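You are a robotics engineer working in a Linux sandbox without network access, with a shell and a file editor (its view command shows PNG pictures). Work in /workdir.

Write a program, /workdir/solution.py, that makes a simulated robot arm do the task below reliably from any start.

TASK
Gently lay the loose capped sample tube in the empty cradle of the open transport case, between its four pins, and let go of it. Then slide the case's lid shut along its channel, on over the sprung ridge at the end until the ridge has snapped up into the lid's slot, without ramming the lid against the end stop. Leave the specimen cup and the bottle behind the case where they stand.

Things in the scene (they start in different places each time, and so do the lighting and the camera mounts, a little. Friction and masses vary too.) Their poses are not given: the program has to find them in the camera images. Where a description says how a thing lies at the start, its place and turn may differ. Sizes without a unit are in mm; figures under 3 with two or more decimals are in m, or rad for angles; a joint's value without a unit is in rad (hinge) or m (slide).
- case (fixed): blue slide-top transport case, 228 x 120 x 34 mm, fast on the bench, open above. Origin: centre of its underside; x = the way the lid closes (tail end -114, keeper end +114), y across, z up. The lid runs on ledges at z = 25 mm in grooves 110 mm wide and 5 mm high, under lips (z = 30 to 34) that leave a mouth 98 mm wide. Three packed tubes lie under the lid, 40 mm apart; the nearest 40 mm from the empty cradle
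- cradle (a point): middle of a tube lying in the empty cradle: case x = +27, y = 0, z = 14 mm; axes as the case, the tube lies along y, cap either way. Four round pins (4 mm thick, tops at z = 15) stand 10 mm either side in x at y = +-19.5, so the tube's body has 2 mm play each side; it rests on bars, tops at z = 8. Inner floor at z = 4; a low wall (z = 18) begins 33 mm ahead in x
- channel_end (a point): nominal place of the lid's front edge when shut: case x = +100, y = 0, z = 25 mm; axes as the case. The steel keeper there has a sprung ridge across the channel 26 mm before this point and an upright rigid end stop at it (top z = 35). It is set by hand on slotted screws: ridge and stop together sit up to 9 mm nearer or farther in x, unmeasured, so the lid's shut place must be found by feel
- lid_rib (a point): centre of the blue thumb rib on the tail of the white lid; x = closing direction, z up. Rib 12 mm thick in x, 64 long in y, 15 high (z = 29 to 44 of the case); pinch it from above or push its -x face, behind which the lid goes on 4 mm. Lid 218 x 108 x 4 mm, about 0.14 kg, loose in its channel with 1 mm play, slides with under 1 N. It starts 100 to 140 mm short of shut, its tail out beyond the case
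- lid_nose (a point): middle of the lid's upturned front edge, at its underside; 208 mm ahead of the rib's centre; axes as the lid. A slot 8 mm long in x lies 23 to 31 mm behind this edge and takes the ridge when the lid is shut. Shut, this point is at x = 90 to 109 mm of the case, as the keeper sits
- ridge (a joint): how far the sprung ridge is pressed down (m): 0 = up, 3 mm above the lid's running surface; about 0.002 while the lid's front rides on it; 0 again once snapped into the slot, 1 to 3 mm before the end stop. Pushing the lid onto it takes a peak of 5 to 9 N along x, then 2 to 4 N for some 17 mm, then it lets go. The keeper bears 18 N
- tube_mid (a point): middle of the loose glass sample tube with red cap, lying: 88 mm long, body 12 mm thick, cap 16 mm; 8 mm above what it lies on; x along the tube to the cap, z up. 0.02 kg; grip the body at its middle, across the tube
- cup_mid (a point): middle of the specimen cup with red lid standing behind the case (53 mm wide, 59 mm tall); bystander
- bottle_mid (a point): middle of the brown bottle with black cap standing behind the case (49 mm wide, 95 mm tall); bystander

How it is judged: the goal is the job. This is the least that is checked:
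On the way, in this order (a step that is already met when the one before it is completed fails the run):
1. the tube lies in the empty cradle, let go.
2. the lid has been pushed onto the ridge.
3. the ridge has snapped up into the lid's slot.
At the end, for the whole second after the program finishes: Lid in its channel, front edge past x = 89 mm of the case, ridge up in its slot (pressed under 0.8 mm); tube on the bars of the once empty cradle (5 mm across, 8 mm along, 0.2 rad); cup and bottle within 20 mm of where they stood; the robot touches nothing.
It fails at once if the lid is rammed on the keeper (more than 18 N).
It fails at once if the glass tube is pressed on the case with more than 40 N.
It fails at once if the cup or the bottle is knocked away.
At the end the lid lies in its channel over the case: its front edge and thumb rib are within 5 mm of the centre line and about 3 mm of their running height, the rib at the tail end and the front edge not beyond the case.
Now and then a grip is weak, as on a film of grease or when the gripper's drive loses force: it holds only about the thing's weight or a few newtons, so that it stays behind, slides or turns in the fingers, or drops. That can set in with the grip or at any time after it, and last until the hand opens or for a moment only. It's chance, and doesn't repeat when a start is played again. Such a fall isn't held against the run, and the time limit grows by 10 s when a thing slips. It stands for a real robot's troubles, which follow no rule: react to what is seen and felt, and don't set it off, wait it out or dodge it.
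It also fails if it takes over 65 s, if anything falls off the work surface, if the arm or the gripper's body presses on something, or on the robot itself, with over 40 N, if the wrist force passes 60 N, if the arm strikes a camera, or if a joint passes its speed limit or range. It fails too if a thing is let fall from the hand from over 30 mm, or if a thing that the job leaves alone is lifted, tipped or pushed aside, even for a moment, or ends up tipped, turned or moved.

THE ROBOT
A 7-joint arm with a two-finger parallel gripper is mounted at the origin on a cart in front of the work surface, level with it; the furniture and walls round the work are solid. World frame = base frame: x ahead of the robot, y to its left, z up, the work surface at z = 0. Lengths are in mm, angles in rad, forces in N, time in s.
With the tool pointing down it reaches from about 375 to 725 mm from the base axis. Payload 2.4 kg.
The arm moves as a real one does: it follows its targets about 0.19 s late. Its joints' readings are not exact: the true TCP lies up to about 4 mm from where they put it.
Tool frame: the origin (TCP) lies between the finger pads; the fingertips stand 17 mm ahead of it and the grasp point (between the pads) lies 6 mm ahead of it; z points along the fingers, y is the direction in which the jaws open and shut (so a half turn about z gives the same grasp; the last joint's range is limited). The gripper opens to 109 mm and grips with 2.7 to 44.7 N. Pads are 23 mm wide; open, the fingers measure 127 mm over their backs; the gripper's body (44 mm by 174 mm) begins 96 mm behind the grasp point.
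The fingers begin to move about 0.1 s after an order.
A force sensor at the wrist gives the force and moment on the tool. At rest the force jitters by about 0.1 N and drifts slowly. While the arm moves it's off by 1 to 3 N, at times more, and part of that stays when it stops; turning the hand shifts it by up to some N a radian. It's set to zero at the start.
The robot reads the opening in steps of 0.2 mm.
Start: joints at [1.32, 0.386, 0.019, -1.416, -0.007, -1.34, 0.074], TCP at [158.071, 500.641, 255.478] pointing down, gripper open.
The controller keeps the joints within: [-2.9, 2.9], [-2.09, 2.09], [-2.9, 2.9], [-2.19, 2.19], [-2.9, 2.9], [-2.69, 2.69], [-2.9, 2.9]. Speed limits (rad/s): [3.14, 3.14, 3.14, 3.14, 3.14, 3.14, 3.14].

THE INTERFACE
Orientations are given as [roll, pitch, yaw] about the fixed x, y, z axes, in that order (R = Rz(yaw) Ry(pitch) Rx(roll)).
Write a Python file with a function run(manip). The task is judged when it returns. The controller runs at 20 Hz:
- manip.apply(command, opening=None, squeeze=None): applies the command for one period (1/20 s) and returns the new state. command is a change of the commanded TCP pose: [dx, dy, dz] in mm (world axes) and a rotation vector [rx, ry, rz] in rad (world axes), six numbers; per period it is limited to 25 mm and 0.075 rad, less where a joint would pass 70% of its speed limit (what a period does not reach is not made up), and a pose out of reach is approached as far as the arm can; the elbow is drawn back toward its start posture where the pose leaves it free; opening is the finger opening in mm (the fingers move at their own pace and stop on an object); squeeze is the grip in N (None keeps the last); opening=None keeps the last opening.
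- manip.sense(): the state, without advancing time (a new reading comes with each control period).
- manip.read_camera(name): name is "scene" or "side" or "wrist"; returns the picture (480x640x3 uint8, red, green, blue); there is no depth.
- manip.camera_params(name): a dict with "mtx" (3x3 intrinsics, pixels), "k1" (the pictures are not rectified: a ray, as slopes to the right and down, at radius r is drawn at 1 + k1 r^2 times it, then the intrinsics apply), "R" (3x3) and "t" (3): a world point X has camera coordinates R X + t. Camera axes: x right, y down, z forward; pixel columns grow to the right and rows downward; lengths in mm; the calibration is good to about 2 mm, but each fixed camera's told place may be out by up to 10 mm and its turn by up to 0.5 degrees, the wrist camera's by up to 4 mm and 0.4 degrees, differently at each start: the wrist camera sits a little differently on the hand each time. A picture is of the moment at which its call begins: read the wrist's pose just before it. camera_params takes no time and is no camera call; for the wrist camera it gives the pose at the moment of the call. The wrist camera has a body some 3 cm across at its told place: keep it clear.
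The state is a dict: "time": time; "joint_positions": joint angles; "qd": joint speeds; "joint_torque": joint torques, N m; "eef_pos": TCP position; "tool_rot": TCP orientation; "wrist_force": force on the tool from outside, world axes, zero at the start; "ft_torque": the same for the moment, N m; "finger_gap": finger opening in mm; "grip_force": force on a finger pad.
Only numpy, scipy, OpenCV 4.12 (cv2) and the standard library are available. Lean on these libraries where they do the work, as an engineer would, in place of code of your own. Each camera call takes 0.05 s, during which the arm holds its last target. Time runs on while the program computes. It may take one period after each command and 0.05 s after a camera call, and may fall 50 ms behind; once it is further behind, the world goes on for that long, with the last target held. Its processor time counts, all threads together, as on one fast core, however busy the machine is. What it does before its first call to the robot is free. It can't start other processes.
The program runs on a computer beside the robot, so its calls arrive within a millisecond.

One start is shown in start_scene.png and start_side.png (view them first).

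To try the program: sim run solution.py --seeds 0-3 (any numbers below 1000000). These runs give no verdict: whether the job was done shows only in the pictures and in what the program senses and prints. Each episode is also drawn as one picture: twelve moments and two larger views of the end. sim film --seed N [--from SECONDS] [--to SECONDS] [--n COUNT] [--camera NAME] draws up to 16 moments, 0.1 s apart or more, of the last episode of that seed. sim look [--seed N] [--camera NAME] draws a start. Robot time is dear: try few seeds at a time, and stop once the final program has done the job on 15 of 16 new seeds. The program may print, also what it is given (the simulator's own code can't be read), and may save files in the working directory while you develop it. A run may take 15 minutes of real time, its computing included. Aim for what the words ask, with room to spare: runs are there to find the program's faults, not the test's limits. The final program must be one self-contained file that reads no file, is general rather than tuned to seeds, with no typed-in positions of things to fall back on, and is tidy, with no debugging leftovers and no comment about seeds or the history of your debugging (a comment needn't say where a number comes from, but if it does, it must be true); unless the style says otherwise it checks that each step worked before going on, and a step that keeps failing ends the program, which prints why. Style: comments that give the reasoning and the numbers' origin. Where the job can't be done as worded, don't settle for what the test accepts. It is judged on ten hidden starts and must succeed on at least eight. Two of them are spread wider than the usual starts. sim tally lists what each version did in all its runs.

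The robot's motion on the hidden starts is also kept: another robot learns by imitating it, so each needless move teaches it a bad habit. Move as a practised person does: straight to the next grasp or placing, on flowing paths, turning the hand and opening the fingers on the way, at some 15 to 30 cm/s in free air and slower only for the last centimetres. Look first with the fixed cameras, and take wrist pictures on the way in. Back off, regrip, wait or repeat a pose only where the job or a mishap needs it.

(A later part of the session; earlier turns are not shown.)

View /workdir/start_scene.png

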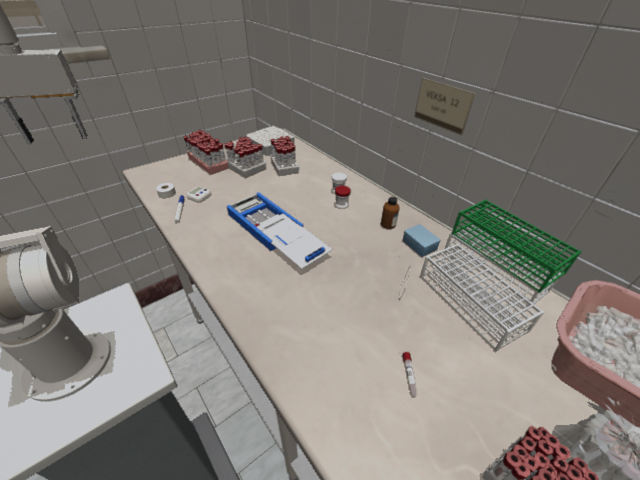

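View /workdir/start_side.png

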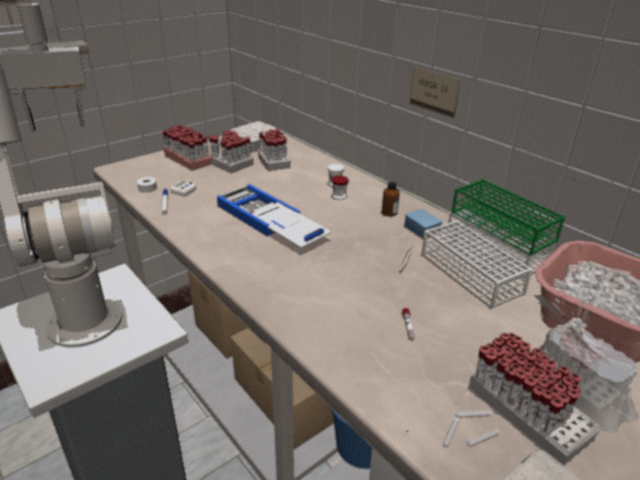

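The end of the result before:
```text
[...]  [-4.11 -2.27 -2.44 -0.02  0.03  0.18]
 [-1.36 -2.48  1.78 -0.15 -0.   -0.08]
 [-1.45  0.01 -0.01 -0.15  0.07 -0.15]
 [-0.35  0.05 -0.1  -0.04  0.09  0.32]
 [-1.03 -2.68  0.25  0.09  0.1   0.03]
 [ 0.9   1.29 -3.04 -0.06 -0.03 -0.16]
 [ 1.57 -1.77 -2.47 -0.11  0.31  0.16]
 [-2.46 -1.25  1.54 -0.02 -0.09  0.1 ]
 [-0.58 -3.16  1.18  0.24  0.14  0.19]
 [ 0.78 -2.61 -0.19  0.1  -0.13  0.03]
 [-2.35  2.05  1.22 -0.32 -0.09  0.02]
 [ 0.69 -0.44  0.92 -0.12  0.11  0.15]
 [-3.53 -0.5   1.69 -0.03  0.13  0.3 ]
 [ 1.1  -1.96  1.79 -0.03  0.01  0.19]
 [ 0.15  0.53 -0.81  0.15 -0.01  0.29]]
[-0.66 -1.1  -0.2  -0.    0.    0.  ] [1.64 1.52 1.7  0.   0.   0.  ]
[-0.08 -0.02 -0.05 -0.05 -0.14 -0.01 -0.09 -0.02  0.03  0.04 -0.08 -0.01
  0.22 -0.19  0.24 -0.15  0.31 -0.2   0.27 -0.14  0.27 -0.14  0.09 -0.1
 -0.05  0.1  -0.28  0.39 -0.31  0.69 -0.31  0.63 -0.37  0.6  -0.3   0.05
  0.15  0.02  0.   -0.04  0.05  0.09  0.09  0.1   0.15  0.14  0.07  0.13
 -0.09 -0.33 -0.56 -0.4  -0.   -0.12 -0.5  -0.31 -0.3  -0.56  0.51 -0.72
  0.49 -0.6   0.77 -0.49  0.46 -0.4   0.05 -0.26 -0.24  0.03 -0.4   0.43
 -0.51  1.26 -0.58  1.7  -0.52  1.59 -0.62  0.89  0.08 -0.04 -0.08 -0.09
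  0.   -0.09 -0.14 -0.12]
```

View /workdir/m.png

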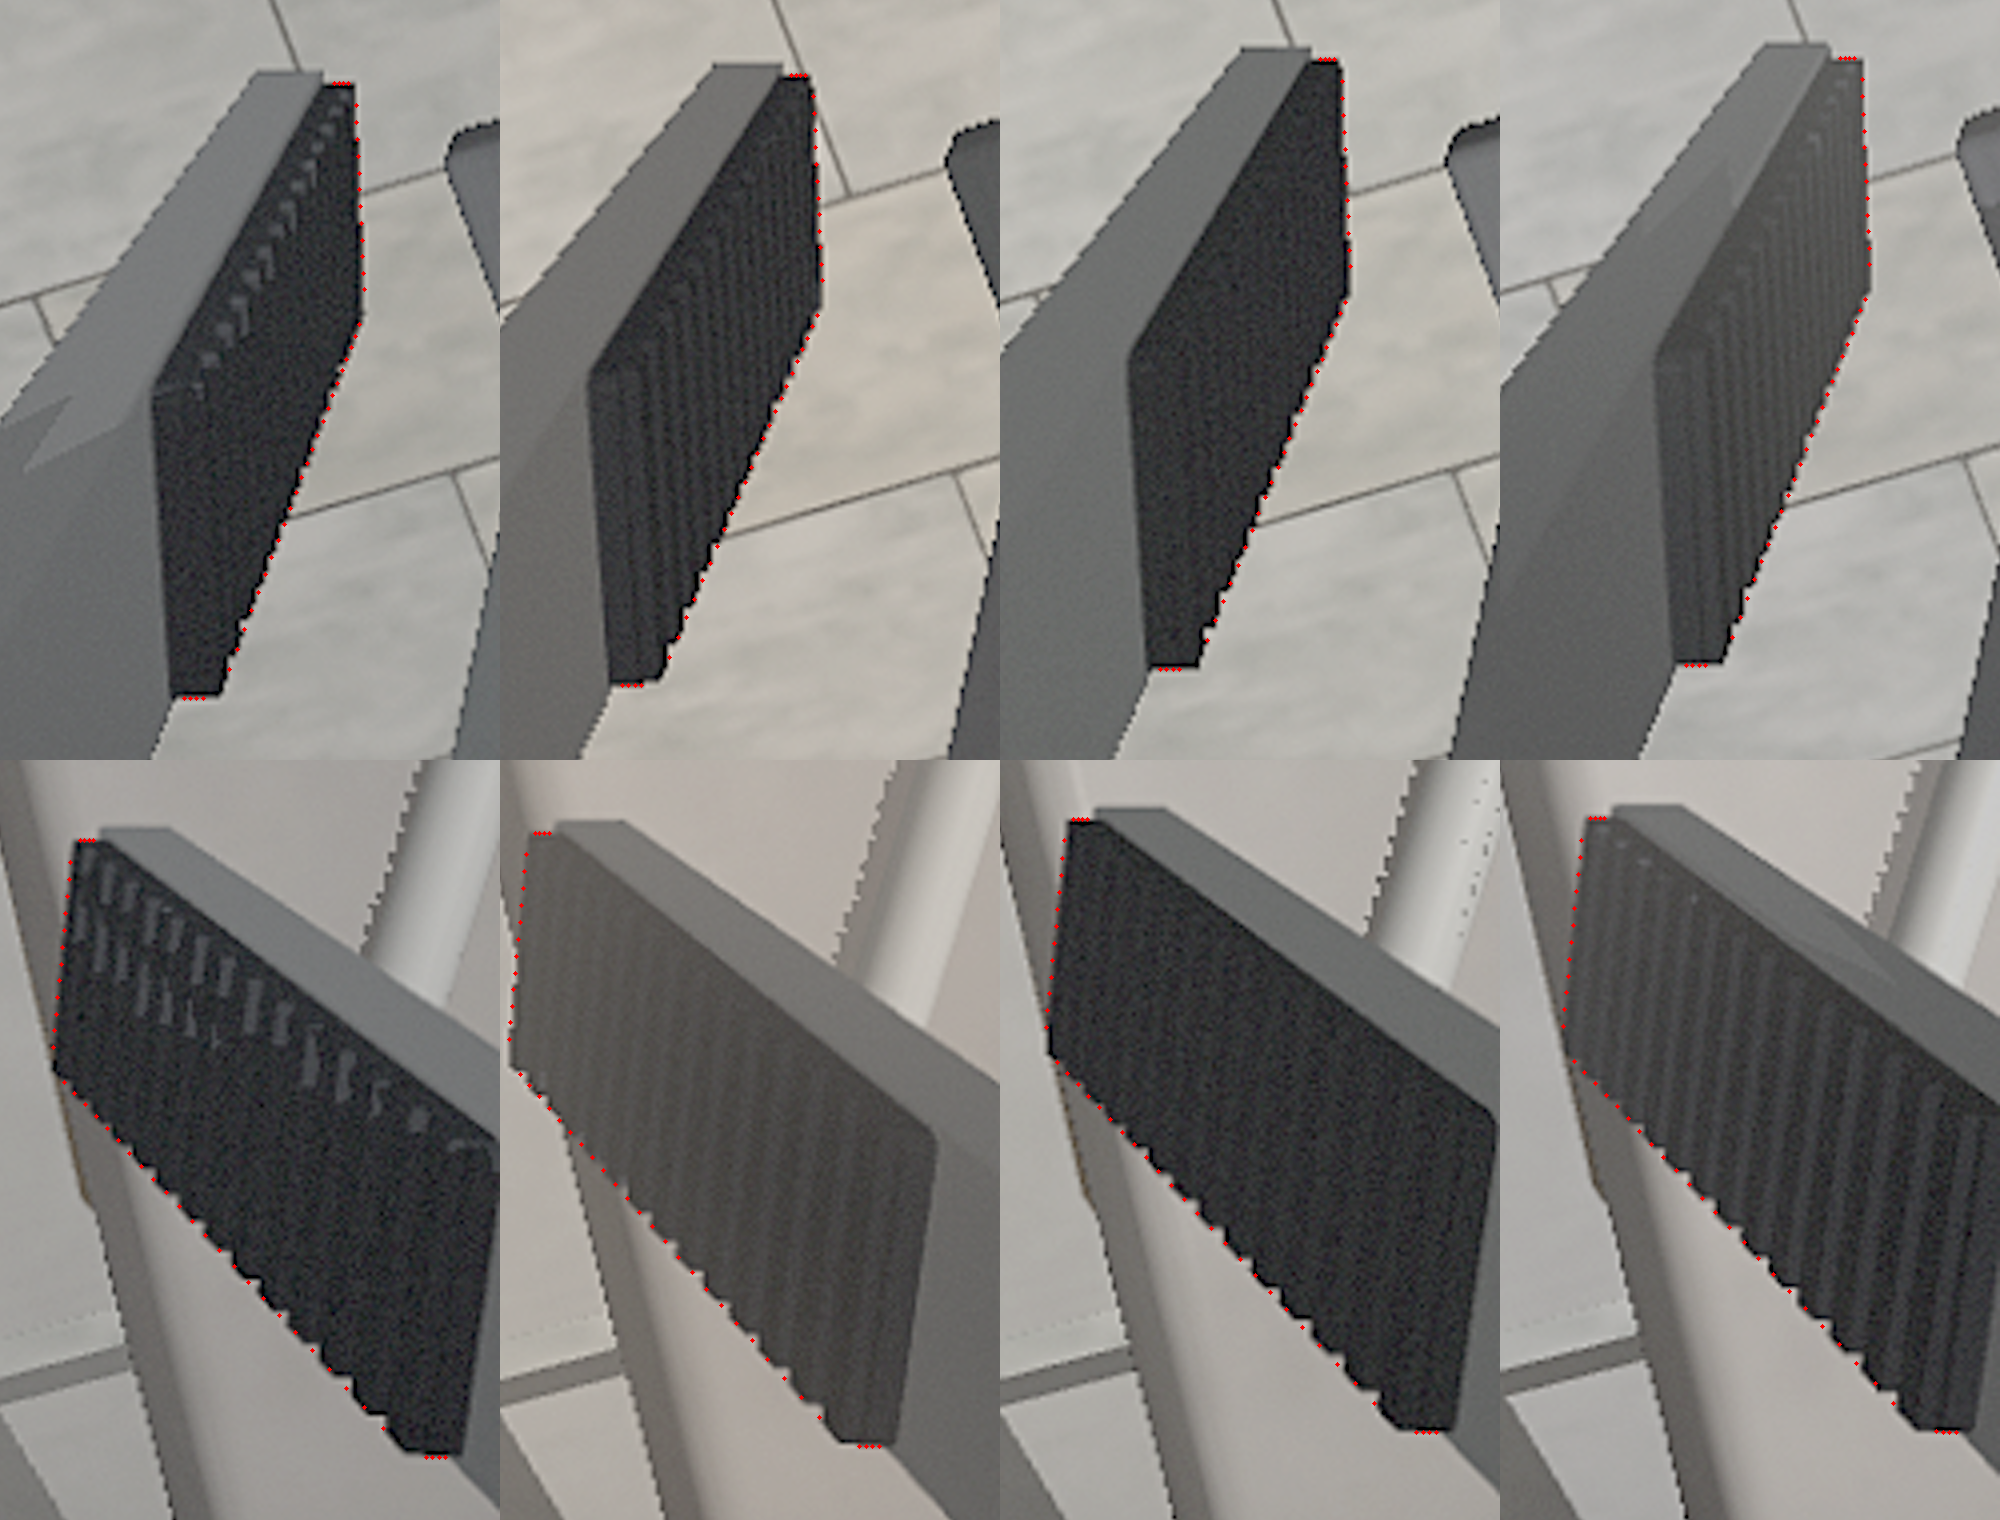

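```bash
cd /workdir; cat > part1.py <<'E'
"""Lay the loose sample tube in the case's empty cradle, then slide the lid shut.

The fixed cameras give rough places.  The wrist camera, calibrated against the robot's own
finger pads, refines them on the way in.  Heights and the lid's shut place are found by feel.
Units: mm, rad, N, s.  A pose is [x, y, z, yaw]; the tool always points straight down.
"""
from collections import deque, namedtuple

import cv2
import numpy as np
from scipy.optimize import least_squares
from scipy.spatial.transform import Rotation

cv2.setNumThreads(1)

# Case and lid, in the case's frame (from the task description).
CASE_HALF_LENGTH, CASE_HALF_WIDTH, CASE_TOP = 114.0, 60.0, 34.0
MOUTH_HALF_WIDTH, LIP_UNDERSIDE, FLOOR_TOP = 49.0, 30.0, 4.0
WALL_X, WALL_TOP = 60.0, 18.0
CRADLE = np.array([27.0, 0.0, 14.0])
PACKED_X = CRADLE[0] - 40.0            # the nearest packed tube
LID_TOP, RIB_TOP, RIB_THICKNESS = 29.0, 44.0, 12.0
RIB_TO_NOSE = 214.0                    # from the rib's rear face: 208 + 12 / 2

# Tube.  The cap's length and the place of the label's blue ring were measured in wrist pictures.
TUBE_RADIUS, CAP_RADIUS, CAP_LENGTH = 6.0, 8.0, 18.0
CAP_FROM_MID = 44.0 - CAP_LENGTH / 2
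RING_FROM_CAP = 23.5

# Hand.  The black pad's outline in the tool frame was measured in wrist pictures.
FINGERTIP, FINGER_THICKNESS = 17.0, 9.0
PAD_HALF_WIDTH, PAD_TIP, PAD_ROOT, PAD_PROUD = 10.75, 15.3, -41.1, 0.2


class Failure(Exception):
    """A step could not be done; the message says why."""


# ---------------------------------------------------------------- geometry

def wrap(angle, period=2 * np.pi):
    return (angle + period / 2) % period - period / 2


def unit(yaw):
    return np.array([np.cos(yaw), np.sin(yaw), 0.0])


def to_world(pose, points):
    """Points given in the frame of a pose, or of a stack of poses that broadcasts with them."""
    pose, points = np.asarray(pose, float), np.asarray(points, float)
    c, s = np.cos(pose[..., 3]), np.sin(pose[..., 3])
    x, y, z = np.moveaxis(points, -1, 0)
    return np.stack(np.broadcast_arrays(pose[..., 0] + c * x - s * y,
                                        pose[..., 1] + s * x + c * y, pose[..., 2] + z), -1)


def to_local(pose, points):
    return to_world([0, 0, 0, -pose[3]], np.asarray(points) - pose[:3])


def grid(*axes):
    return np.stack(np.meshgrid(*axes, indexing="ij"), -1).astype(float)


def grid_points(*axes):
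    return grid(*axes).reshape(-1, len(axes))


# ---------------------------------------------------------------- pictures

class View:
    """A picture and the camera that took it; rot turns world axes into camera axes."""

    def __init__(self, image, lens, rot, origin):
        self.image, self.lens, self.rot, self.origin = image, lens, rot, origin
        self.focal, self.centre = np.diag(lens["mtx"])[:2], lens["mtx"][:2, 2]

    def project(self, points):
        local = (points - self.origin) @ self.rot.T
        slopes = local[..., :2] / local[..., 2:]
        radius2 = slopes[..., :1] ** 2 + slopes[..., 1:] ** 2
        return slopes * (1 + self.lens["k1"] * radius2) * self.focal + self.centre

    def cast(self, pixels, height):
        """Where the pixels' rays meet the level plane at this height."""
        pixels = np.asarray(pixels, float)
        slopes = cv2.undistortPoints(pixels.reshape(-1, 1, 2), self.lens["mtx"],
                                     np.array([self.lens["k1"], 0, 0, 0])).reshape(-1, 2)
        rays = np.c_[slopes, np.ones(len(slopes))] @ self.rot
        points = self.origin + rays * (height - self.origin[2]) / rays[:, 2:]
        return points.reshape(*pixels.shape[:-1], 3)

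    def colours(self, pixels):
        """Interpolated colours; outside the picture its border goes on, which makes no edge."""
        where = pixels.reshape(len(pixels), -1, 2).astype(np.float32)
        found = cv2.remap(self.image, where, None, cv2.INTER_LINEAR, borderMode=cv2.BORDER_REPLICATE)
        return found.reshape(*pixels.shape[:-1], 3).astype(np.float32)

    def shows(self, pixels):
        return ((pixels > 2) & (pixels < np.array(self.image.shape[1::-1]) - 3)).all(-1)


def blueness(rgb):
    """0 to 1.  A ratio, so that the arm's hard shadow does not change it."""
    return np.clip(((rgb[..., 2] - rgb[..., 0]) / (rgb[..., 2] + 10) - 0.12) / 0.2, 0, 1)


def redness(rgb):
    """Over 0.3 on a red cap; green in excess of blue counts against, which drops brown glass."""
    r, g, b = np.moveaxis(rgb, -1, 0)
    return (r - np.maximum(g, b) - np.maximum(g - b, 0)) / (r + 10)


def blue_excess(rgb):
    """For edges: a difference, so that blur and glare do not shift them."""
    return rgb[..., 2] - rgb[..., 0]


def darkness(rgb):
    return -rgb.mean(-1)


def outline(segments):
    """(start, end, outward, count) segments -> points, points a step along, points a step out."""
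    rows = []
    for start, end, outward, count in segments:
        points = np.linspace(start, end, count)
        along = np.subtract(end, start)
        rows.append([points, points + along / np.linalg.norm(along), points + outward])
    return np.concatenate(rows, axis=1)


def edge_normals(pixels):
    """Outward unit normals of a projected outline."""
    normals = (pixels[1] - pixels[0])[:, ::-1] * [1, -1]
    normals *= np.sign((normals * (pixels[2] - pixels[0])).sum(1))[:, None]
    return normals / (np.linalg.norm(normals, axis=1)[:, None] + 1e-9)


def fit_outline(view, draw, guess, prior, spread, channel, contrast, reaches):
    """Move the outline draw(parameters) onto the places where the channel falls off outward.

    Each pass searches so many pixels to either side.  The prior, with its spread, holds what the
    picture leaves open.  Returns the parameters and which points lie within a pixel of an edge.
    """
    for reach in reaches:
        pixels = draw(guess)
        normals = edge_normals(pixels)
        steps = np.arange(-reach - 1, reach + 1.01, 0.25)
        profile = channel(view.colours(pixels[0][:, None] + steps[:, None] * normals[:, None]))
        fall = profile[:, :-8] - profile[:, 8:]
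        edges = pixels[0] + steps[4:-4][fall.argmax(1)][:, None] * normals
        seen = (fall.max(1) > contrast) & view.shows(pixels[0])

        def misses(parameters):
            return ((draw(parameters)[0] - edges) * normals).sum(1)

        guess = least_squares(lambda p: np.r_[misses(p)[seen], 0.5 * (p - prior) / spread], guess,
                              x_scale=spread, loss="soft_l1", f_scale=0.5, max_nfev=6).x
    return guess, seen & (np.abs(misses(guess)) < 1)


def calibrate_mount(view, gap):
    """The wrist camera's true turn and place, from a view (in the tool frame) of the open pads.

    Seen against the pads, whatever error is left cancels for things near the fingertips.
    """
    segments = []
    for side in (-1, 1):
        y, w = side * (gap / 2 - PAD_PROUD), PAD_HALF_WIDTH
        segments += [((w - 2, y, PAD_TIP), (2 - w, y, PAD_TIP), (0, -side, 0), 12),
                     ((-w, y, PAD_TIP - 3), (-w, y, PAD_ROOT + 3), (-1, 0, 0), 24),
                     ((-w, y + side, PAD_ROOT), (-w, y + 2.2 * side, PAD_ROOT), (-1, 0, 0), 4),
                     ((w, y + 0.6 * side, PAD_TIP), (w, y + 1.8 * side, PAD_TIP), (1, 0, 0), 4)]
    pads = outline(segments)

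    def moved(change):
        turn = Rotation.from_rotvec(change[3:]).as_matrix()
        return View(view.image, view.lens, turn @ view.rot, view.origin + change[:3])

    # The told place is out by up to 4 mm, which is wider than the edge search: try shifts first.
    shifts = grid_points(*[np.arange(-4.9, 5, 0.7)] * 3)
    pixels = view.project(pads[0] - shifts[:, None])
    across = 1.5 * edge_normals(view.project(pads))
    fall = darkness(view.colours(pixels - across) - view.colours(pixels + across))
    guess = np.r_[shifts[np.clip(fall, -30, 30).mean(1).argmax()], 0, 0, 0]
    change, fitted = fit_outline(view, lambda p: moved(p).project(pads), guess, np.zeros(6),
                                 np.array([2, 2, 2, 0.002, 0.002, 0.002]), darkness, 5, (3, 2))
    if fitted.mean() < 0.5:
        raise Failure("the wrist camera does not show the finger pads")
    return moved(change).rot, moved(change).origin


# Points on the case's two rails and cross wall, which are blue, and points beside them.
RAIL_XS = np.linspace(-108, 108, 10)
CASE_BLUE = np.r_[grid_points(RAIL_XS, [-57, -52, 52, 57], [CASE_TOP]),
                  grid_points([63], np.linspace(-35, 35, 8), [WALL_TOP])]
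CASE_PLAIN = np.r_[grid_points(RAIL_XS, [-65, 65], [0]),
                   grid_points(RAIL_XS[:5], [-44, 44], [CASE_TOP]),
                   grid_points([-120, 120], [-57, -52, 52, 57], [CASE_TOP]),
                   grid_points([54], np.linspace(-35, 35, 8), [WALL_TOP])]


def match_case(view, guess, shifts, turns):
    """The shifted and turned pose at which the case's blue pattern fits best, and how well."""
    poses = guess + grid_points(shifts, shifts, [0], turns)
    blue, plain = (blueness(view.colours(view.project(to_world(poses[:, None], points)))).mean(1)
                   for points in (CASE_BLUE, CASE_PLAIN))
    best = (blue - plain).argmax()
    return poses[best], blue[best] - plain[best]


def find_case(view):
    """Rough pose from a fixed camera: the case is the largest deep-blue patch within reach."""
    rgb = view.image.astype(np.float32)
    deep_blue = (blueness(rgb) > 0.9) & (rgb[..., 1] < 0.78 * rgb[..., 2])
    _, labels, stats, centres = cv2.connectedComponentsWithStats(deep_blue.astype(np.uint8))
    for label in 1 + np.argsort(-stats[1:, cv2.CC_STAT_AREA])[:3]:
        if np.hypot(*view.cast(centres[label], LID_TOP)[:2]) > 850:
            continue
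        patch = view.cast(np.argwhere(labels == label)[:, ::-1], LID_TOP)[:, :2]
        centre, size, degrees = cv2.minAreaRect(patch.astype(np.float32))
        guess = np.r_[centre, 0, np.radians(degrees + (0 if size[0] > size[1] else 90))]
        turns = np.linspace(-0.09, 0.09, 7)
        pose, _ = match_case(view, guess, np.arange(-16, 17, 4), np.r_[turns, turns + np.pi])
        pose, score = match_case(view, pose, np.arange(-4, 5, 2), np.linspace(-0.03, 0.03, 7))
        if score > 0.4:
            return pose
    return None


def refine_case(view, guess, rough):
    """The case's pose from its blue edges in a wrist picture, or None if too few of them fit."""
    pose = guess
    if rough:
        pose, _ = match_case(view, guess, np.arange(-20, 21, 4), np.linspace(-0.05, 0.05, 5))
    # Which edge of a face bounds the blue depends on the side from which it is seen.
    eye = to_local(pose, view.origin)
    wall_z = WALL_TOP if eye[0] > WALL_X else FLOOR_TOP
    segments = [((WALL_X, -35, wall_z), (WALL_X, 35, wall_z), (-1, 0, 0), 24)]
    for side in (-1, 1):
        outer, inner, end = side * np.array([CASE_HALF_WIDTH, MOUTH_HALF_WIDTH, CASE_HALF_LENGTH])
        z = CASE_TOP if side * eye[1] < CASE_HALF_WIDTH else 0
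        segments.append(((-105, outer, z), (105, outer, z), (0, side, 0), 30))
        if side * eye[1] > MOUTH_HALF_WIDTH:
            segments.append(((-105, inner, CASE_TOP), (50, inner, CASE_TOP), (0, -side, 0), 20))
        else:
            segments.append(((-105, inner, LIP_UNDERSIDE), (-50, inner, LIP_UNDERSIDE), (0, -side, 0), 10))
        if side * eye[0] < CASE_HALF_LENGTH:
            segments += [((end, y - 2.5, CASE_TOP), (end, y + 2.5, CASE_TOP), (side, 0, 0), 4)
                         for y in (-54.5, 54.5)]
    edges = outline(segments)
    pose, fitted = fit_outline(view, lambda p: view.project(to_world(p, edges)), pose, guess,
                               np.array([5, 5, 3, 0.03]), blue_excess, 20, (9, 4, 2) if rough else (6, 2))
    crosswise = edges[2][:, 0] != edges[0][:, 0]
    return pose if (fitted & crosswise).sum() >= 4 and (fitted & ~crosswise).sum() >= 20 else None


def find_rib(view, case):
    """Case x of the thumb rib's rear face, or None."""
    xs = np.arange(-290, -85, 0.5)
    pixels = view.project(to_world(case, grid(xs, np.linspace(-20, 20, 9), [RIB_TOP])[:, :, 0]))
    blue = (blueness(view.colours(pixels)) * view.shows(pixels)).mean(1) > 0.4
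    found = xs[blue]
    if len(found) < 10 or np.ptp(found) > 45:
        return None
    # The near face widens the patch, but its far side is an edge of the rib's top.
    return found[0] if to_local(case, view.origin)[0] > found[0] else found[-1] - RIB_THICKNESS


Tube = namedtuple("Tube", "mid heading score")


def red_patches(view):
    """Centres and areas, in pixels, of the picture's red patches."""
    red = (redness(view.image.astype(np.float32)) > 0.3).astype(np.uint8)
    _, _, stats, centres = cv2.connectedComponentsWithStats(red)
    return [(centre, area) for centre, area in zip(centres[1:], stats[1:, cv2.CC_STAT_AREA]) if area > 6]


def cap_area(view, cap):
    """About how many pixels a cap covers at this place, whichever way it points."""
    ray = view.rot @ (cap - view.origin)
    return 2 * CAP_RADIUS * CAP_LENGTH * view.focal.prod() * np.linalg.norm(ray) / ray[2] ** 3


def body_strips(view, cap, headings, along, across):
    """Colours [heading, along, across] where the body would lie; along runs away from the cap."""
    poses = np.c_[np.tile(cap, (len(headings), 1)), headings + np.pi]
    return view.colours(view.project(to_world(poses[:, None, None], grid(along, across, [0])[:, :, 0])))


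def trace_roughly(view, cap):
    """From afar the body is a streak that differs from the ground on both of its sides."""
    headings = np.radians(np.arange(0, 360, 4))
    strips = np.log(body_strips(view, cap, headings, np.arange(13, 76, 3), [-14, -3, 0, 3, 14]) + 10)
    left, body, right = strips[:, :, :1], strips[:, :, 1:4], strips[:, :, 4:]
    streak = np.minimum(np.abs(body - left), np.abs(body - right)).mean((1, 2, 3))
    scores = streak - 0.5 * np.abs(left - right).mean((1, 2, 3))
    return headings[scores.argmax()], scores.max()


def trace_closely(view, cap):
    """From near by, the label's blue ring tells the side and the body's edges the exact line."""
    headings = np.radians(np.arange(0, 360, 3))
    strips = body_strips(view, cap, headings, RING_FROM_CAP + np.arange(-7, 7.1), np.arange(-4, 4.1, 2))
    tint = blue_excess(strips) / (strips[..., 2] + 10)
    ring = (tint[:, 3:-3] - np.maximum(tint[:, :-6], tint[:, 6:])).mean(2).max(1)
    headings = headings[ring.argmax()] + np.radians(np.arange(-15, 15.1, 0.75))
    across = TUBE_RADIUS + np.array([-0.8, 0.8])
    strips = np.log(body_strips(view, cap, headings, np.arange(12, 72, 1.5), np.r_[across, -across]) + 10)
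    edges = np.minimum(np.abs(strips[:, :, ::2] - strips[:, :, 1::2]).mean(-1), 0.2).mean(1)
    return headings[np.sqrt(edges).sum(1).argmax()], ring.max()


def resting_place(view, pixel, case, rib):
    """Where a cap seen at this pixel is: the first thing its ray meets is what it lies on."""
    def meets(height):
        point = view.cast(pixel, case[2] + height)
        x, y, _ = to_local(case, point)
        return point, x, abs(y)

    point, x, y = meets(CASE_TOP + CAP_RADIUS)
    if abs(x) < CASE_HALF_LENGTH and MOUTH_HALF_WIDTH < y < CASE_HALF_WIDTH:
        return point
    point, x, y = meets(LID_TOP + CAP_RADIUS)
    if (rib - 4 < x < rib + RIB_TO_NOSE or WALL_X < x < CASE_HALF_LENGTH) and y < CASE_HALF_WIDTH:
        return point
    point, x, y = meets(CRADLE[2])
    if abs(x) < CASE_HALF_LENGTH and y < MOUTH_HALF_WIDTH:
        return point if x > PACKED_X + 7 else None
    return view.cast(pixel, CAP_RADIUS)


def find_tubes(view, case, rib, close):
    """Loose tubes within reach, the clearest first: a lone red patch of a cap's size, with a body."""
    tubes, patches = [], red_patches(view)
    for centre, area in patches:
        cap = resting_place(view, centre, case, rib)
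        if cap is None or not 250 < np.hypot(*cap[:2]) < 800 or not 0.45 < area / cap_area(view, cap) < 2:
            continue
        if close:
            heading, score = trace_closely(view, cap)
        else:
            # The racks' caps stand in crowds.
            around = to_world([*cap, 0], [22 * unit(a) for a in np.linspace(0, 2 * np.pi, 24)])
            if (redness(view.colours(view.project(around))) > 0.3).mean() > 0.1:
                continue
            heading, score = trace_roughly(view, cap)
        if score > (0.05 if close else 0.03):
            tubes.append(Tube(cap - CAP_FROM_MID * unit(heading), heading, score))
    return sorted(tubes, key=lambda tube: -tube.score)
E
cat > t1.py <<'E'
from part1 import *
import pickle,time
np.set_printoptions(suppress=True,precision=2,linewidth=200)
def V(c,im): return View(im,c,c['R'],-c['R'].T@c['t'])
for s in range(20):
    d=pickle.load(open(f'd/s{s}.pkl','rb'))
    for n in ('scene','side'):
        v=V(*d[n]);t=time.process_time();c=find_case(v);r=find_rib(v,c) if c is not None else None;t1=time.process_time()
        tb=find_tubes(v,c,r or -230,False) if c is not None else []
        print(s,n,c,r,[(t.mid,round(np.degrees(t.heading)),round(float(t.score),3)) for t in tb],'%.3f %.3f'%(t1-t,time.process_time()-t1))
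log,p=pickle.load(open('d/p2.pkl','rb'))
s,c,im=p[0];Rt=Rotation.from_euler('xyz',s['tool_rot']).as_matrix()
t=time.process_time();rot,org=calibrate_mount(View(im,c,c['R']@Rt,Rt.T@(-c['R'].T@c['t']-s['eef_pos'])),s['finger_gap']);print(org,time.process_time()-t)
case=find_case(V(*pickle.load(open('d/s0.pkl','rb'))['scene']))
out=[]
for k,(s,c,im) in enumerate(p[1:]):
    Rt=Rotation.from_euler('xyz',s['tool_rot']).as_matrix();v=View(im,c,rot@Rt.T,s['eef_pos']+Rt@org)
    t=time.process_time();c2=refine_case(v,case,k==0);t1=time.process_time()
    if c2 is not None: case=c2
    print(c2,np.degrees(case[3]),find_rib(v,case),find_tubes(v,case,-230,True),t1-t,time.process_time()-t1)
    if k<3:
        P=grid(np.arange(-60,60,.2),np.arange(120,-60,-.2),[15])[:,:,0][...,[1,0,2]]
        o=v.colours(v.project(to_world(case,P))).astype('u1')
        for x in(17,37,-3):
            for y in(-19.5,19.5): cv2.circle(o,(round((120-x)*5),round((y+60)*5)),10,(255,0,0),1)
        out.append(o[:,200:800,::-1])
    if k>3:
        tb=find_tubes(v,case,-230,True)[0]
        P=grid(np.arange(-15,15,.1),np.arange(-45,45,.1),[0])[:,:,0][...,[1,0,2]]
        o=v.colours(v.project(to_world([*tb.mid,tb.heading],P))).astype('u1');o[[90,210]]=255;o[:20,::50]=255;out.append(o[...,::-1])
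cv2.imwrite('m.png',np.vstack([np.hstack(out[:3]),np.hstack(out[3:])]))
E
OMP_NUM_THREADS=1 python3 t1.py
```

View /workdir/m.png

```text
0 scene [503.44  53.06   0.     1.34] -233.5 [(array([ 548.51, -390.21,    8.  ]), 64, 0.152)] 0.030 0.011
0 side [484.22  29.92   0.     1.4 ] -218.0 [] 0.037 0.008
1 scene [480.93 228.31   0.     1.82] -224.0 [(array([ 615.3 , -237.16,    8.  ]), 24, 0.089)] 0.024 0.011
1 side [473.71 209.29   0.     1.86] -220.0 [] 0.022 0.010
2 scene [512.83  11.83   0.     1.39] -231.5 [(array([ 487.27, -259.25,    8.  ]), 332, 0.318)] 0.022 0.010
2 side [530.24  16.13   0.     1.34] -231.0 [(array([ 508.24, -245.03,    8.  ]), 320, 0.241)] 0.036 0.011
3 scene [445.92  75.6    0.     1.64] -218.0 [(array([ 536.03, -332.55,    8.  ]), 260, 0.166)] 0.019 0.010
3 side [447.23  67.55   0.     1.67] -218.5 [(array([ 537.27, -335.79,    8.  ]), 264, 0.134)] 0.034 0.009
4 scene [544.82  71.49   0.     1.41] -222.0 [(array([ 558.33, -272.44,    8.  ]), 300, 0.151)] 0.020 0.011
4 side [539.93  56.68   0.     1.42] -218.5 [(array([ 552.38, -281.36,    8.  ]), 304, 0.073)] 0.022 0.011
5 scene [506.08 202.16   0.     1.52] -233.5 [(array([ 527.04, -238.86,    8.  ]), 308, 0.192)] 0.021 0.010
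5 side [508.78 216.37   0.     1.52] -238.5 [(array([ 523.77, -235.04,    8.  ]), 316, 0.146)] 0.033 0.011
6 scene [626.58 168.72   0.     1.56] -227.0 [(array([ 511.08, -232.22,    8.  ]), 244, 0.092)] 0.019 0.010
6 side [639.04 181.7    0.     1.5 ] -237.5 [(array([ 477.8 , -286.01,    8.  ]), 48, 0.184)] 0.032 0.012
7 scene [619.21 177.07   0.     1.46] -222.0 [(array([ 406.96, -244.92,    8.  ]), 44, 0.102)] 0.022 0.009
7 side [618.55 198.16   0.     1.44] -235.5 [] 0.033 0.008
8 scene [639.55 211.44   0.     1.75] -238.0 [(array([ 583.27, -319.11,    8.  ]), 172, 0.149)] 0.019 0.014
8 side [627.56 193.24   0.     1.76] -237.5 [] 0.021 0.009
9 scene [454.82 187.69   0.     1.75] -241.0 [(array([ 529.65, -270.69,    8.  ]), 100, 0.274)] 0.020 0.010
9 side [445.01 184.93   0.     1.72] -246.5 [] 0.019 0.007
10 scene [587.68  45.81   0.     1.43] -235.0 [(array([ 443.17, -357.68,    8.  ]), 340, 0.108)] 0.019 0.010
10 side [581.7   56.32   0.     1.4 ] -242.5 [(array([ 438.34, -352.39,    8.  ]), 344, 0.119)] 0.019 0.012
11 scene [482.54 181.02   0.     1.35] -209.0 [(array([ 377.68, -413.04,    8.  ]), 328, 0.152)] 0.020 0.011
11 side [503.66 199.97   0.     1.32] -212.0 [] 0.022 0.007
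12 scene [613.05 207.74   0.     1.41] -230.0 [(array([ 422.75, -387.67,    8.  ]), 116, 0.201)] 0.018 0.010
12 side [601.84 222.15   0.     1.43] -230.5 [(array([ 414.4 , -378.42,    8.  ]), 112, 0.24)] 0.034 0.010
13 scene [549.04  53.03   0.     1.49] -219.5 [(array([ 580.63, -307.1 ,    8.  ]), 84, 0.219)] 0.019 0.009
13 side [547.05  55.05   0.     1.45] -227.0 [(array([ 575.87, -309.32,    8.  ]), 80, 0.131)] 0.034 0.010
14 scene [631.28 136.65   0.     1.79] -234.5 [(array([ 465.84, -443.53,    8.  ]), 260, 0.11)] 0.020 0.011
14 side [624.34 127.64   0.     1.76] -240.0 [(array([ 461.28, -450.83,    8.  ]), 264, 0.145)] 0.023 0.012
15 scene [557.44  92.39   0.     1.34] -228.0 [(array([ 540.44, -343.33,    8.  ]), 144, 0.141)] 0.023 0.011
15 side [547.91  83.56   0.     1.37] -219.5 [(array([ 534.37, -342.59,    8.  ]), 140, 0.158)] 0.036 0.013
16 scene [570.89 125.27   0.     1.52] -235.5 [(array([ 443.19, -448.23,    8.  ]), 48, 0.242)] 0.023 0.012
16 side [570.28 120.1    0.     1.55] -235.0 [(array([ 450.51, -452.26,    8.  ]), 48, 0.238)] 0.023 0.014
17 scene [571.59 112.89   0.     1.48] -219.0 [(array([ 498.61, -348.08,    8.  ]), 16, 0.104)] 0.024 0.011
17 side [557.67 106.05   0.     1.5 ] -228.0 [(array([ 489.07, -360.31,    8.  ]), 20, 0.143)] 0.036 0.016
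18 scene [459.57  56.35   0.     1.36] -230.5 [(array([ 479.69, -483.8 ,    8.  ]), 244, 0.109)] 0.023 0.013
18 side [457.97  71.46   0.     1.33] -230.5 [(array([ 481.94, -471.55,    8.  ]), 240, 0.115)] 0.040 0.014
19 scene [434.5   43.91   0.     1.38] -228.0 [(array([ 457.64, -253.13,    8.  ]), 40, 0.102)] 0.024 0.012
19 side [443.58  43.02   0.     1.38] -227.5 [] 0.035 0.012
[  71.29  -22.55 -159.12] 0.09373880199999984
[502.16  53.18  -2.47   1.33] 76.3654156997957 None [] 0.02282926899999982 0.007027562000000209
[502.2   54.08  -2.64   1.33] 76.39773251904911 None [] 0.009071710000000177 0.0053827289999999195
[502.28  54.64  -4.49   1.34] 76.56054743585827 None [] 0.01431868199999986 0.005850022000000177
None 76.56054743585827 None [] 0.01169840000000022 0.005629396999999869
None 76.56054743585827 None [Tube(mid=array([ 547.47, -392.11,    8.  ]), heading=np.float64(1.2304571226560024), score=np.float32(0.38520926))] 0.004158843999999995 0.00841930599999996
None 76.56054743585827 None [Tube(mid=array([ 547.78, -391.81,    8.  ]), heading=np.float64(1.2304571226560024), score=np.float32(0.38413087))] 0.004051707999999987 0.007953043999999743
```

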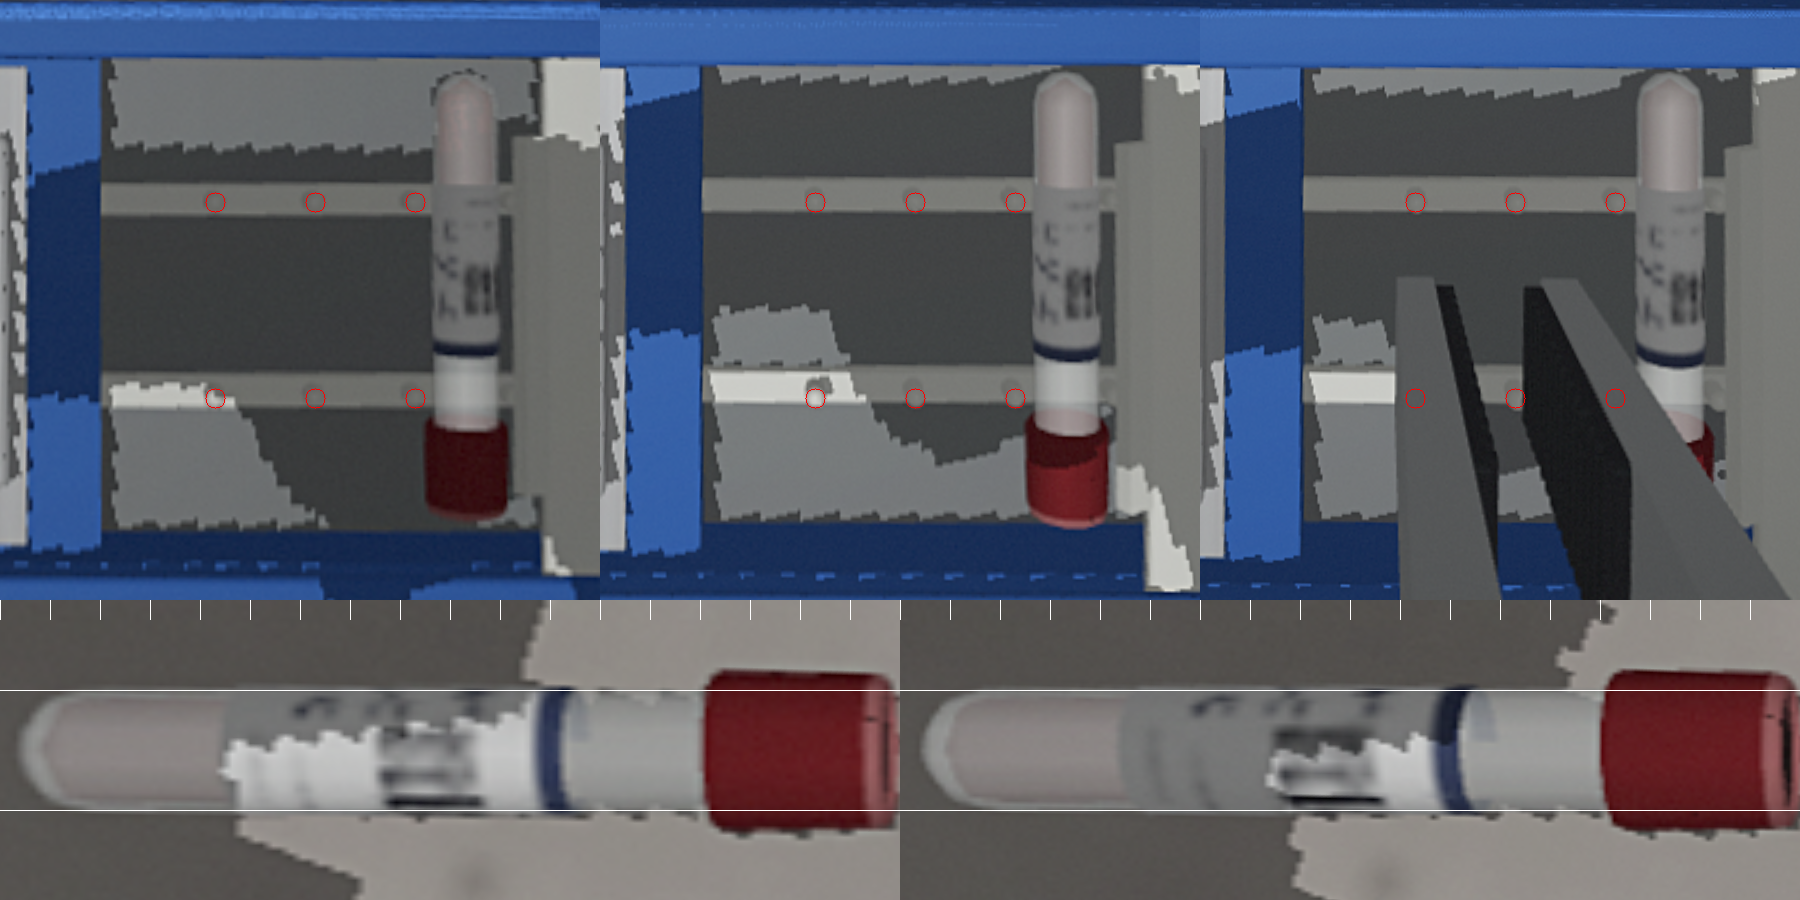

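```bash
cd /workdir; cat > part2.py <<'E'


# ---------------------------------------------------------------- the arm

PERIOD = 0.05
LAG = 0.19
TRAVEL_SPEED, TURN_SPEED = 280.0, 1.1


def progress(elapsed, duration, ramp):
    """0 to 1 at a steady speed, with a cosine ramp of the speed at either end."""
    def ramped(t):
        t = max(t, 0.0)
        return t - ramp / 2 if t > ramp else t / 2 - ramp / (2 * np.pi) * np.sin(np.pi * t / ramp)

    return (ramped(elapsed) - ramped(elapsed - duration + ramp)) / (duration - ramp)


def swing(start, end, share):
    """A point on a path round the base: a straight one could pass too near to it."""
    a, b = (np.r_[np.hypot(p[0], p[1]), np.arctan2(p[1], p[0]), p[2:]] for p in (start, end))
    radius, azimuth, z, yaw = a + share * (b - a)
    return np.array([radius * np.cos(azimuth), radius * np.sin(azimuth), z, yaw])


Stroke = namedtuple("Stroke", "start end offset")


class Arm:
    """Moves the hand by overlapping strokes, so that corners round off and corrections blend in."""

    def __init__(self, manip):
        self.manip = manip
        self.state = manip.sense()
        self.clock = 0.0
        self.opening = self.squeeze = None
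        self.sent_rot = Rotation.from_euler("xyz", self.state["tool_rot"])
        self.sent = np.r_[self.state["eef_pos"], self.state["tool_rot"][2]]
        self.anchor, self.goal = self.sent.copy(), self.sent.copy()
        self.strokes = []
        self.trim = np.zeros(4)
        self.plans = deque([(0.0, *self.sent)], maxlen=8)
        self.forces = deque([self.state["wrist_force"]], maxlen=12)
        self.mount = calibrate_mount(self.told_wrist_view(), self.gap)

    @property
    def position(self):
        return self.state["eef_pos"]

    @property
    def pose(self):
        return np.r_[self.position, self.sent[3] + wrap(self.state["tool_rot"][2] - self.sent[3])]

    @property
    def gap(self):
        return self.state["finger_gap"]

    @property
    def time_left(self):
        return max((stroke.end - self.clock for stroke in self.strokes), default=0.0)

    def force(self, samples=1):
        return np.mean(list(self.forces)[-samples:], axis=0)

    def tool_rot(self):
        return Rotation.from_euler("xyz", self.state["tool_rot"]).as_matrix()

    def told_wrist_view(self):
        """A wrist picture with the camera's told pose, in the tool frame."""
        lens, rot = self.manip.camera_params("wrist"), self.tool_rot()
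        origin = rot.T @ (-lens["R"].T @ lens["t"] - self.position)
        return View(self.manip.read_camera("wrist"), lens, lens["R"] @ rot, origin)

    def look(self, name="wrist"):
        lens = self.manip.camera_params(name)
        rot, origin = lens["R"], -lens["R"].T @ lens["t"]
        if name == "wrist":
            self.state = self.manip.sense()
            rot = self.mount[0] @ self.tool_rot().T
            origin = self.position + self.tool_rot() @ self.mount[1]
        else:
            self.state = self.manip.sense()
        return View(self.manip.read_camera(name), lens, rot, origin)

    def move(self, goal, speed=TRAVEL_SPEED, at_least=0.3, delay=0.0, ramp=0.5, curved=False):
        """Add a stroke from the present goal to a new one (NaN keeps a coordinate); do not wait."""
        start, end = self.goal, np.where(np.isnan(goal), self.goal, goal)
        cruise = max(np.linalg.norm((end - start)[:3]) / speed, abs(end[3] - start[3]) / TURN_SPEED)
        duration = max(cruise + min(ramp, np.sqrt(cruise * ramp)), at_least)
        ramp, begin = min(ramp, duration / 2), self.clock + delay

        def offset(clock):
            share = progress(clock - begin, duration, ramp)
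            return swing(start, end, share) - start if curved else share * (end - start)

        self.strokes.append(Stroke(begin, begin + duration, offset))
        self.goal = end

    def move_z(self, z, **how):
        self.move([np.nan, np.nan, z, np.nan], **how)

    def planned(self):
        return sum((stroke.offset(self.clock) for stroke in self.strokes), self.anchor)

    def halt(self):
        """Drop the strokes; the hand coasts to where they had got."""
        self.anchor = self.goal = self.planned()
        self.strokes = []

    def shift(self, change):
        self.anchor, self.goal = self.anchor + np.r_[change, 0], self.goal + np.r_[change, 0]

    def step(self, trimming=True):
        # A picture costs a period; the path makes up for one, but does not leap after a longer stall.
        self.clock += PERIOD + min(self.manip.sense()["time"] - self.state["time"], PERIOD)
        plan = self.planned()
        self.anchor = sum((s.offset(s.end) for s in self.strokes if s.end <= self.clock), self.anchor)
        self.strokes = [s for s in self.strokes if s.end > self.clock]

        change = plan + self.trim - self.sent
        change /= max(1.0, np.linalg.norm(change[:3]) / 24, abs(change[3]) / 0.07)
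        self.sent = self.sent + change
        turn = (Rotation.from_euler("xyz", [np.pi, 0, self.sent[3]]) * self.sent_rot.inv()).as_rotvec()
        self.sent_rot = Rotation.from_rotvec(turn) * self.sent_rot
        self.state = self.manip.apply(np.r_[change[:3], turn], self.opening, self.squeeze)
        self.forces.append(self.state["wrist_force"])

        # The arm settles a millimetre or so beside its target.  Take that out whenever it is
        # nearly still sideways, where the lag cannot be mistaken for an error.
        self.plans.append((self.clock, *plan))
        times, xs, ys, _, _ = np.transpose(self.plans)
        if trimming and np.hypot(np.ptp(xs[-6:]), np.ptp(ys[-6:])) < 6:
            due = [np.interp(self.clock - LAG, times, values) for values in (xs, ys)]
            self.trim[:2] = np.clip(self.trim[:2] + 0.12 * (due - self.position[:2]), -4, 4)

    def run(self, until_left=0.0, watch=None):
        """Follow the strokes until so many seconds of them are left; False if watch() stops it."""
        while self.time_left > until_left + 1e-6:
            self.step()
            if watch and watch():
                return False
        return True

    def wait(self, seconds):
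        for _ in range(round(seconds / PERIOD)):
            self.step()

    def lower_to_touch(self, expected, lowest, firmness):
        """Go down, slowly from just above the expected height, until the hand is pushed up.

        Returns the height of the touch, or None if there was none above the lowest height.
        """
        self.run()
        speed, rest = 0.0, self.force(4)[2]
        while self.position[2] > lowest:
            above = self.goal[2] - expected
            speed = min(speed + 25, np.clip(TOUCH_SPEED + 5 * (above - 2), TOUCH_SPEED, 110))
            self.shift([0, 0, -speed * PERIOD])
            self.step()
            if self.force()[2] - rest > firmness:
                height = self.position[2]
                self.shift([0, 0, height - self.goal[2]])
                return height
            # The reading wanders as the arm moves; a touch is much more sudden.
            rest += 0.15 * (self.force()[2] - rest)
        return None


# ---------------------------------------------------------------- the job

TOUCH_SPEED = 10.0
GRIP = 15.0
# The tube's axis lies 7 mm above what it rests on (cap 8, body 6).  The fingertips stop there too.
HELD_BELOW_TCP = FINGERTIP - 7.0
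CARRY_Z = RIB_TOP + FINGERTIP + 17.0
LOOK_Z = 130.0
PUSH_Z = LID_TOP + 6.0 + FINGERTIP


class Job:
    def __init__(self, manip):
        self.arm = Arm(manip)
        self.case = self.rib = None
        self.case_is_rough = True

    def survey(self):
        """Case, rib and tube from the scene camera, or from the side camera if that fails."""
        for name in ("scene", "side"):
            view = self.arm.look(name)
            if self.rib is None:
                self.case = find_case(view)
                self.rib = None if self.case is None else find_rib(view, self.case)
            tubes = [] if self.rib is None else find_tubes(view, self.case, self.rib, close=False)
            if tubes:
                return tubes[0]
        raise Failure("the fixed cameras show no " + ("case" if self.rib is None else "loose tube"))

    def update_case(self, view):
        pose = refine_case(view, self.case, self.case_is_rough)
        if pose is not None:
            self.case, self.case_is_rough = pose, False
        return pose is not None

    def over_case(self, x, z):
        """The hand on the case's centre line, jaws along it, camera on the side away from the base."""
        azimuth = np.arctan2(self.case[1], self.case[0])
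        yaw = azimuth + wrap(self.case[3] + np.pi / 2 - azimuth, np.pi)
        return np.r_[to_world(self.case, [x, 0, z]), yaw]

    def over_tube(self, tube, z, near_yaw):
        return np.r_[tube.mid[:2], z, near_yaw + wrap(tube.heading - near_yaw, np.pi)]

    def aim_at(self, tube):
        """Correct the approach by a wrist picture; returns the tube as seen, or None."""
        seen = find_tubes(self.arm.look(), self.case, self.rib, close=True)
        if not seen:
            return None
        tube = min(seen, key=lambda other: np.linalg.norm(other.mid - tube.mid))
        self.arm.move(self.over_tube(tube, np.nan, self.arm.goal[3]), speed=120)
        return tube

    def pick(self, tube):
        arm = self.arm
        arm.opening, arm.squeeze = 32.0, GRIP
        arm.move(self.over_tube(tube, LOOK_Z, self.over_case(0, 0)[3]), curved=True)
        arm.run(until_left=0.45)
        arm.move_z(tube.mid[2] + 37, speed=150, delay=0.1)
        arm.run(until_left=0.6)
        tube = self.aim_at(tube) or tube
        arm.run(until_left=0.05)
        tube = self.aim_at(tube)
        if tube is None:
            return False
        floor = tube.mid[2] - CAP_RADIUS + FINGERTIP
        height = arm.lower_to_touch(floor + 2, floor - 8, 2.0)
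        print("touch", height, floor)
        arm.shift([0, 0, 0.5])
        arm.opening = 0.0
        arm.wait(0.5)
        print("gap", arm.gap, arm.state["grip_force"])
        return True

    def lay(self):
        arm = self.arm
        arm.move_z(CARRY_Z, speed=150)
        arm.move(self.over_case(CRADLE[0], np.nan) * [1, 1, np.nan, 1], delay=0.3)
        arm.run(until_left=0.55)
        self.update_case(arm.look())
        arm.move(self.over_case(CRADLE[0], 0) * [1, 1, np.nan, 1], at_least=0.45)
        arm.run(until_left=0.2)
        arm.move_z(self.case[2] + 52, speed=100, at_least=0.5)
        arm.run(until_left=0.1)
        self.update_case(arm.look())
        arm.move(self.over_case(CRADLE[0], 0) * [1, 1, np.nan, 1], at_least=0.2)
        seat = self.case[2] + CRADLE[2] + HELD_BELOW_TCP
        height = arm.lower_to_touch(seat + 3, seat - 4, 1.5)
        print("seat", height, seat, to_local(self.case, arm.position), self.case)
        arm.look()
        arm.opening = 20.0
        arm.wait(0.3)
        arm.move_z(CARRY_Z, speed=150)
        arm.run(until_left=0.2)
        view = arm.look()
        print([(to_local(self.case, t.mid), t.heading - self.case[3], t.score) for t in find_tubes(view, self.case, self.rib, True)])

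    def shut(self):
        arm = self.arm
        arm.opening = 0.0
        arm.move(self.over_case(self.rib - FINGER_THICKNESS - 12, 0) * [1, 1, np.nan, 1])
        arm.run(until_left=0.5)
        rib = find_rib(arm.look(), self.case)
        print("rib", rib, self.rib)
        self.rib = rib or self.rib
        arm.move(self.over_case(self.rib - FINGER_THICKNESS - 12, 0) * [1, 1, np.nan, 1])
        arm.run(until_left=0.15)
        arm.move_z(self.case[2] + PUSH_Z, speed=100)
        arm.run(until_left=0.1)
        arm.move(self.over_case(55 - RIB_TO_NOSE - FINGER_THICKNESS, PUSH_Z), speed=120, ramp=0.3)
        arm.run()
        arm.wait(0.3)
        ahead = unit(self.case[3])
        rest = arm.force(4) @ ahead
        while True:
            arm.shift(ahead * 10 * PERIOD)
            arm.step(trimming=False)
            nose = to_local(self.case, arm.position)[0] + FINGER_THICKNESS + RIB_TO_NOSE
            push = rest - arm.force() @ ahead
            if push > 11 or nose > 112 or nose > 88 and push > 7:
                break
        arm.shift(-ahead * 4)
        arm.wait(0.3)
        arm.move_z(CARRY_Z + 20)
        arm.run()
        print(nose, push, find_rib(arm.look(), self.case) + RIB_TO_NOSE)

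    def do(self):
        self.pick(self.survey())
        self.lay()
        self.shut()


def run(manip):
    try:
        Job(manip).do()
    except Failure as failure:
        print("Gave up:", failure)
E
cat > rec.py <<'E'


import pickle as _pk, traceback as _tb
_run = run
class _Rec:
    def __init__(s,m): s.m=m; s.log=[]; s.pics=[]; s.job=None; s.hook=None
    def sense(s): return s.m.sense()
    def camera_params(s,n): return s.m.camera_params(n)
    def read_camera(s,n):
        st=s.m.sense(); c=s.m.camera_params(n); im=s.m.read_camera(n); s.pics.append((n,st,c,im)); return im
    def apply(s,c,o=None,q=None):
        if s.hook: o,q=s.hook(s,o,q)
        st=s.m.apply(c,o,q); s.log.append((np.array(c),o,st)); return st
_init=Job.__init__
def _i(self,m):
    m.job=self; _init(self,m)
Job.__init__=_i
_HOOK=None
def run(manip):
    np.set_printoptions(suppress=True,precision=2,linewidth=200)
    r=_Rec(manip); r.hook=_HOOK; k='%d'%(abs(manip.camera_params('scene')['t'][0])*1000); print('KEY',k)
    try: _run(r)
    except Exception: print(_tb.format_exc())
    print('END t=%.2f'%manip.sense()['time'])
    for n in ('wrist',): r.read_camera(n)
    _pk.dump(dict(log=r.log,pics=r.pics,case=r.job.case,rib=r.job.rib,mount=r.job.arm.mount),open(f'd/run_{k}.pkl','wb'))
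E
cat > go.sh <<'E'
cd /workdir; cat part1.py part2.py > solution.py; cat solution.py rec.py $2 > dev.py
sim run dev.py --seeds $1 > log.txt; grep -v KEY log.txt
python3 - <<'F'
import re,os
t=open('/workdir/log.txt').read()
for s,k in re.findall(r'seed (\d+): .*?KEY (\d+)',t,re.S):
    if os.path.exists(f'/workdir/d/run_{k}.pkl'): os.rename(f'/workdir/d/run_{k}.pkl',f'/workdir/d/r{s}.pkl')
F
E
cat > trace.py <<'E'
from part1 import *
import pickle,sys
np.set_printoptions(suppress=True,precision=2,linewidth=200)
d=pickle.load(open(f'd/r{sys.argv[1]}.pkl','rb'));a,b=float(sys.argv[2]),float(sys.argv[3]);k=int(sys.argv[4]) if len(sys.argv)>4 else 1
cmd=d['pics'][0][1]['eef_pos'].copy();c=d['case']
for i,(u,o,s) in enumerate(d['log']):
    cmd+=u[:3]
    if a<=s['time']<=b and i%k==0: print('%.2f'%s['time'],to_local(np.r_[c[:2],0,c[3]],cmd),to_local(np.r_[c[:2],0,c[3]],s['eef_pos']),to_local(np.r_[0,0,0,c[3]],s['wrist_force']),'%.1f %.1f'%(s['finger_gap'],s['grip_force']))
print([(p[0],round(p[1]['time'],2)) for p in d['pics']])
E
bash go.sh 0
```

```text
seed 0: ran (23.15 s)
  peaks (forces smoothed over 0.04 s; joint_speed as a share of its limit): {'wrist_N': 15.55, 'joint_speed': 0.53}
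  printed:
    touch 15.515770971396307 17.0
    gap 11.448 15.049200053326786
    seat 23.197675333536637 20.78057518840472 [27.08 -0.07 26.42] [502.32  54.54  -3.22   1.34]
    [(array([26.75, -2.86, 14.  ]), np.float64(4.711964483181211), np.float32(0.37776023))]
    rib -231.0 -233.5
    106.15050348534156 7.082874797332666 103.5
    END t=21.80
seed 0 drawn, picture: /workdir/pics/film_24_0.png
1 run
```

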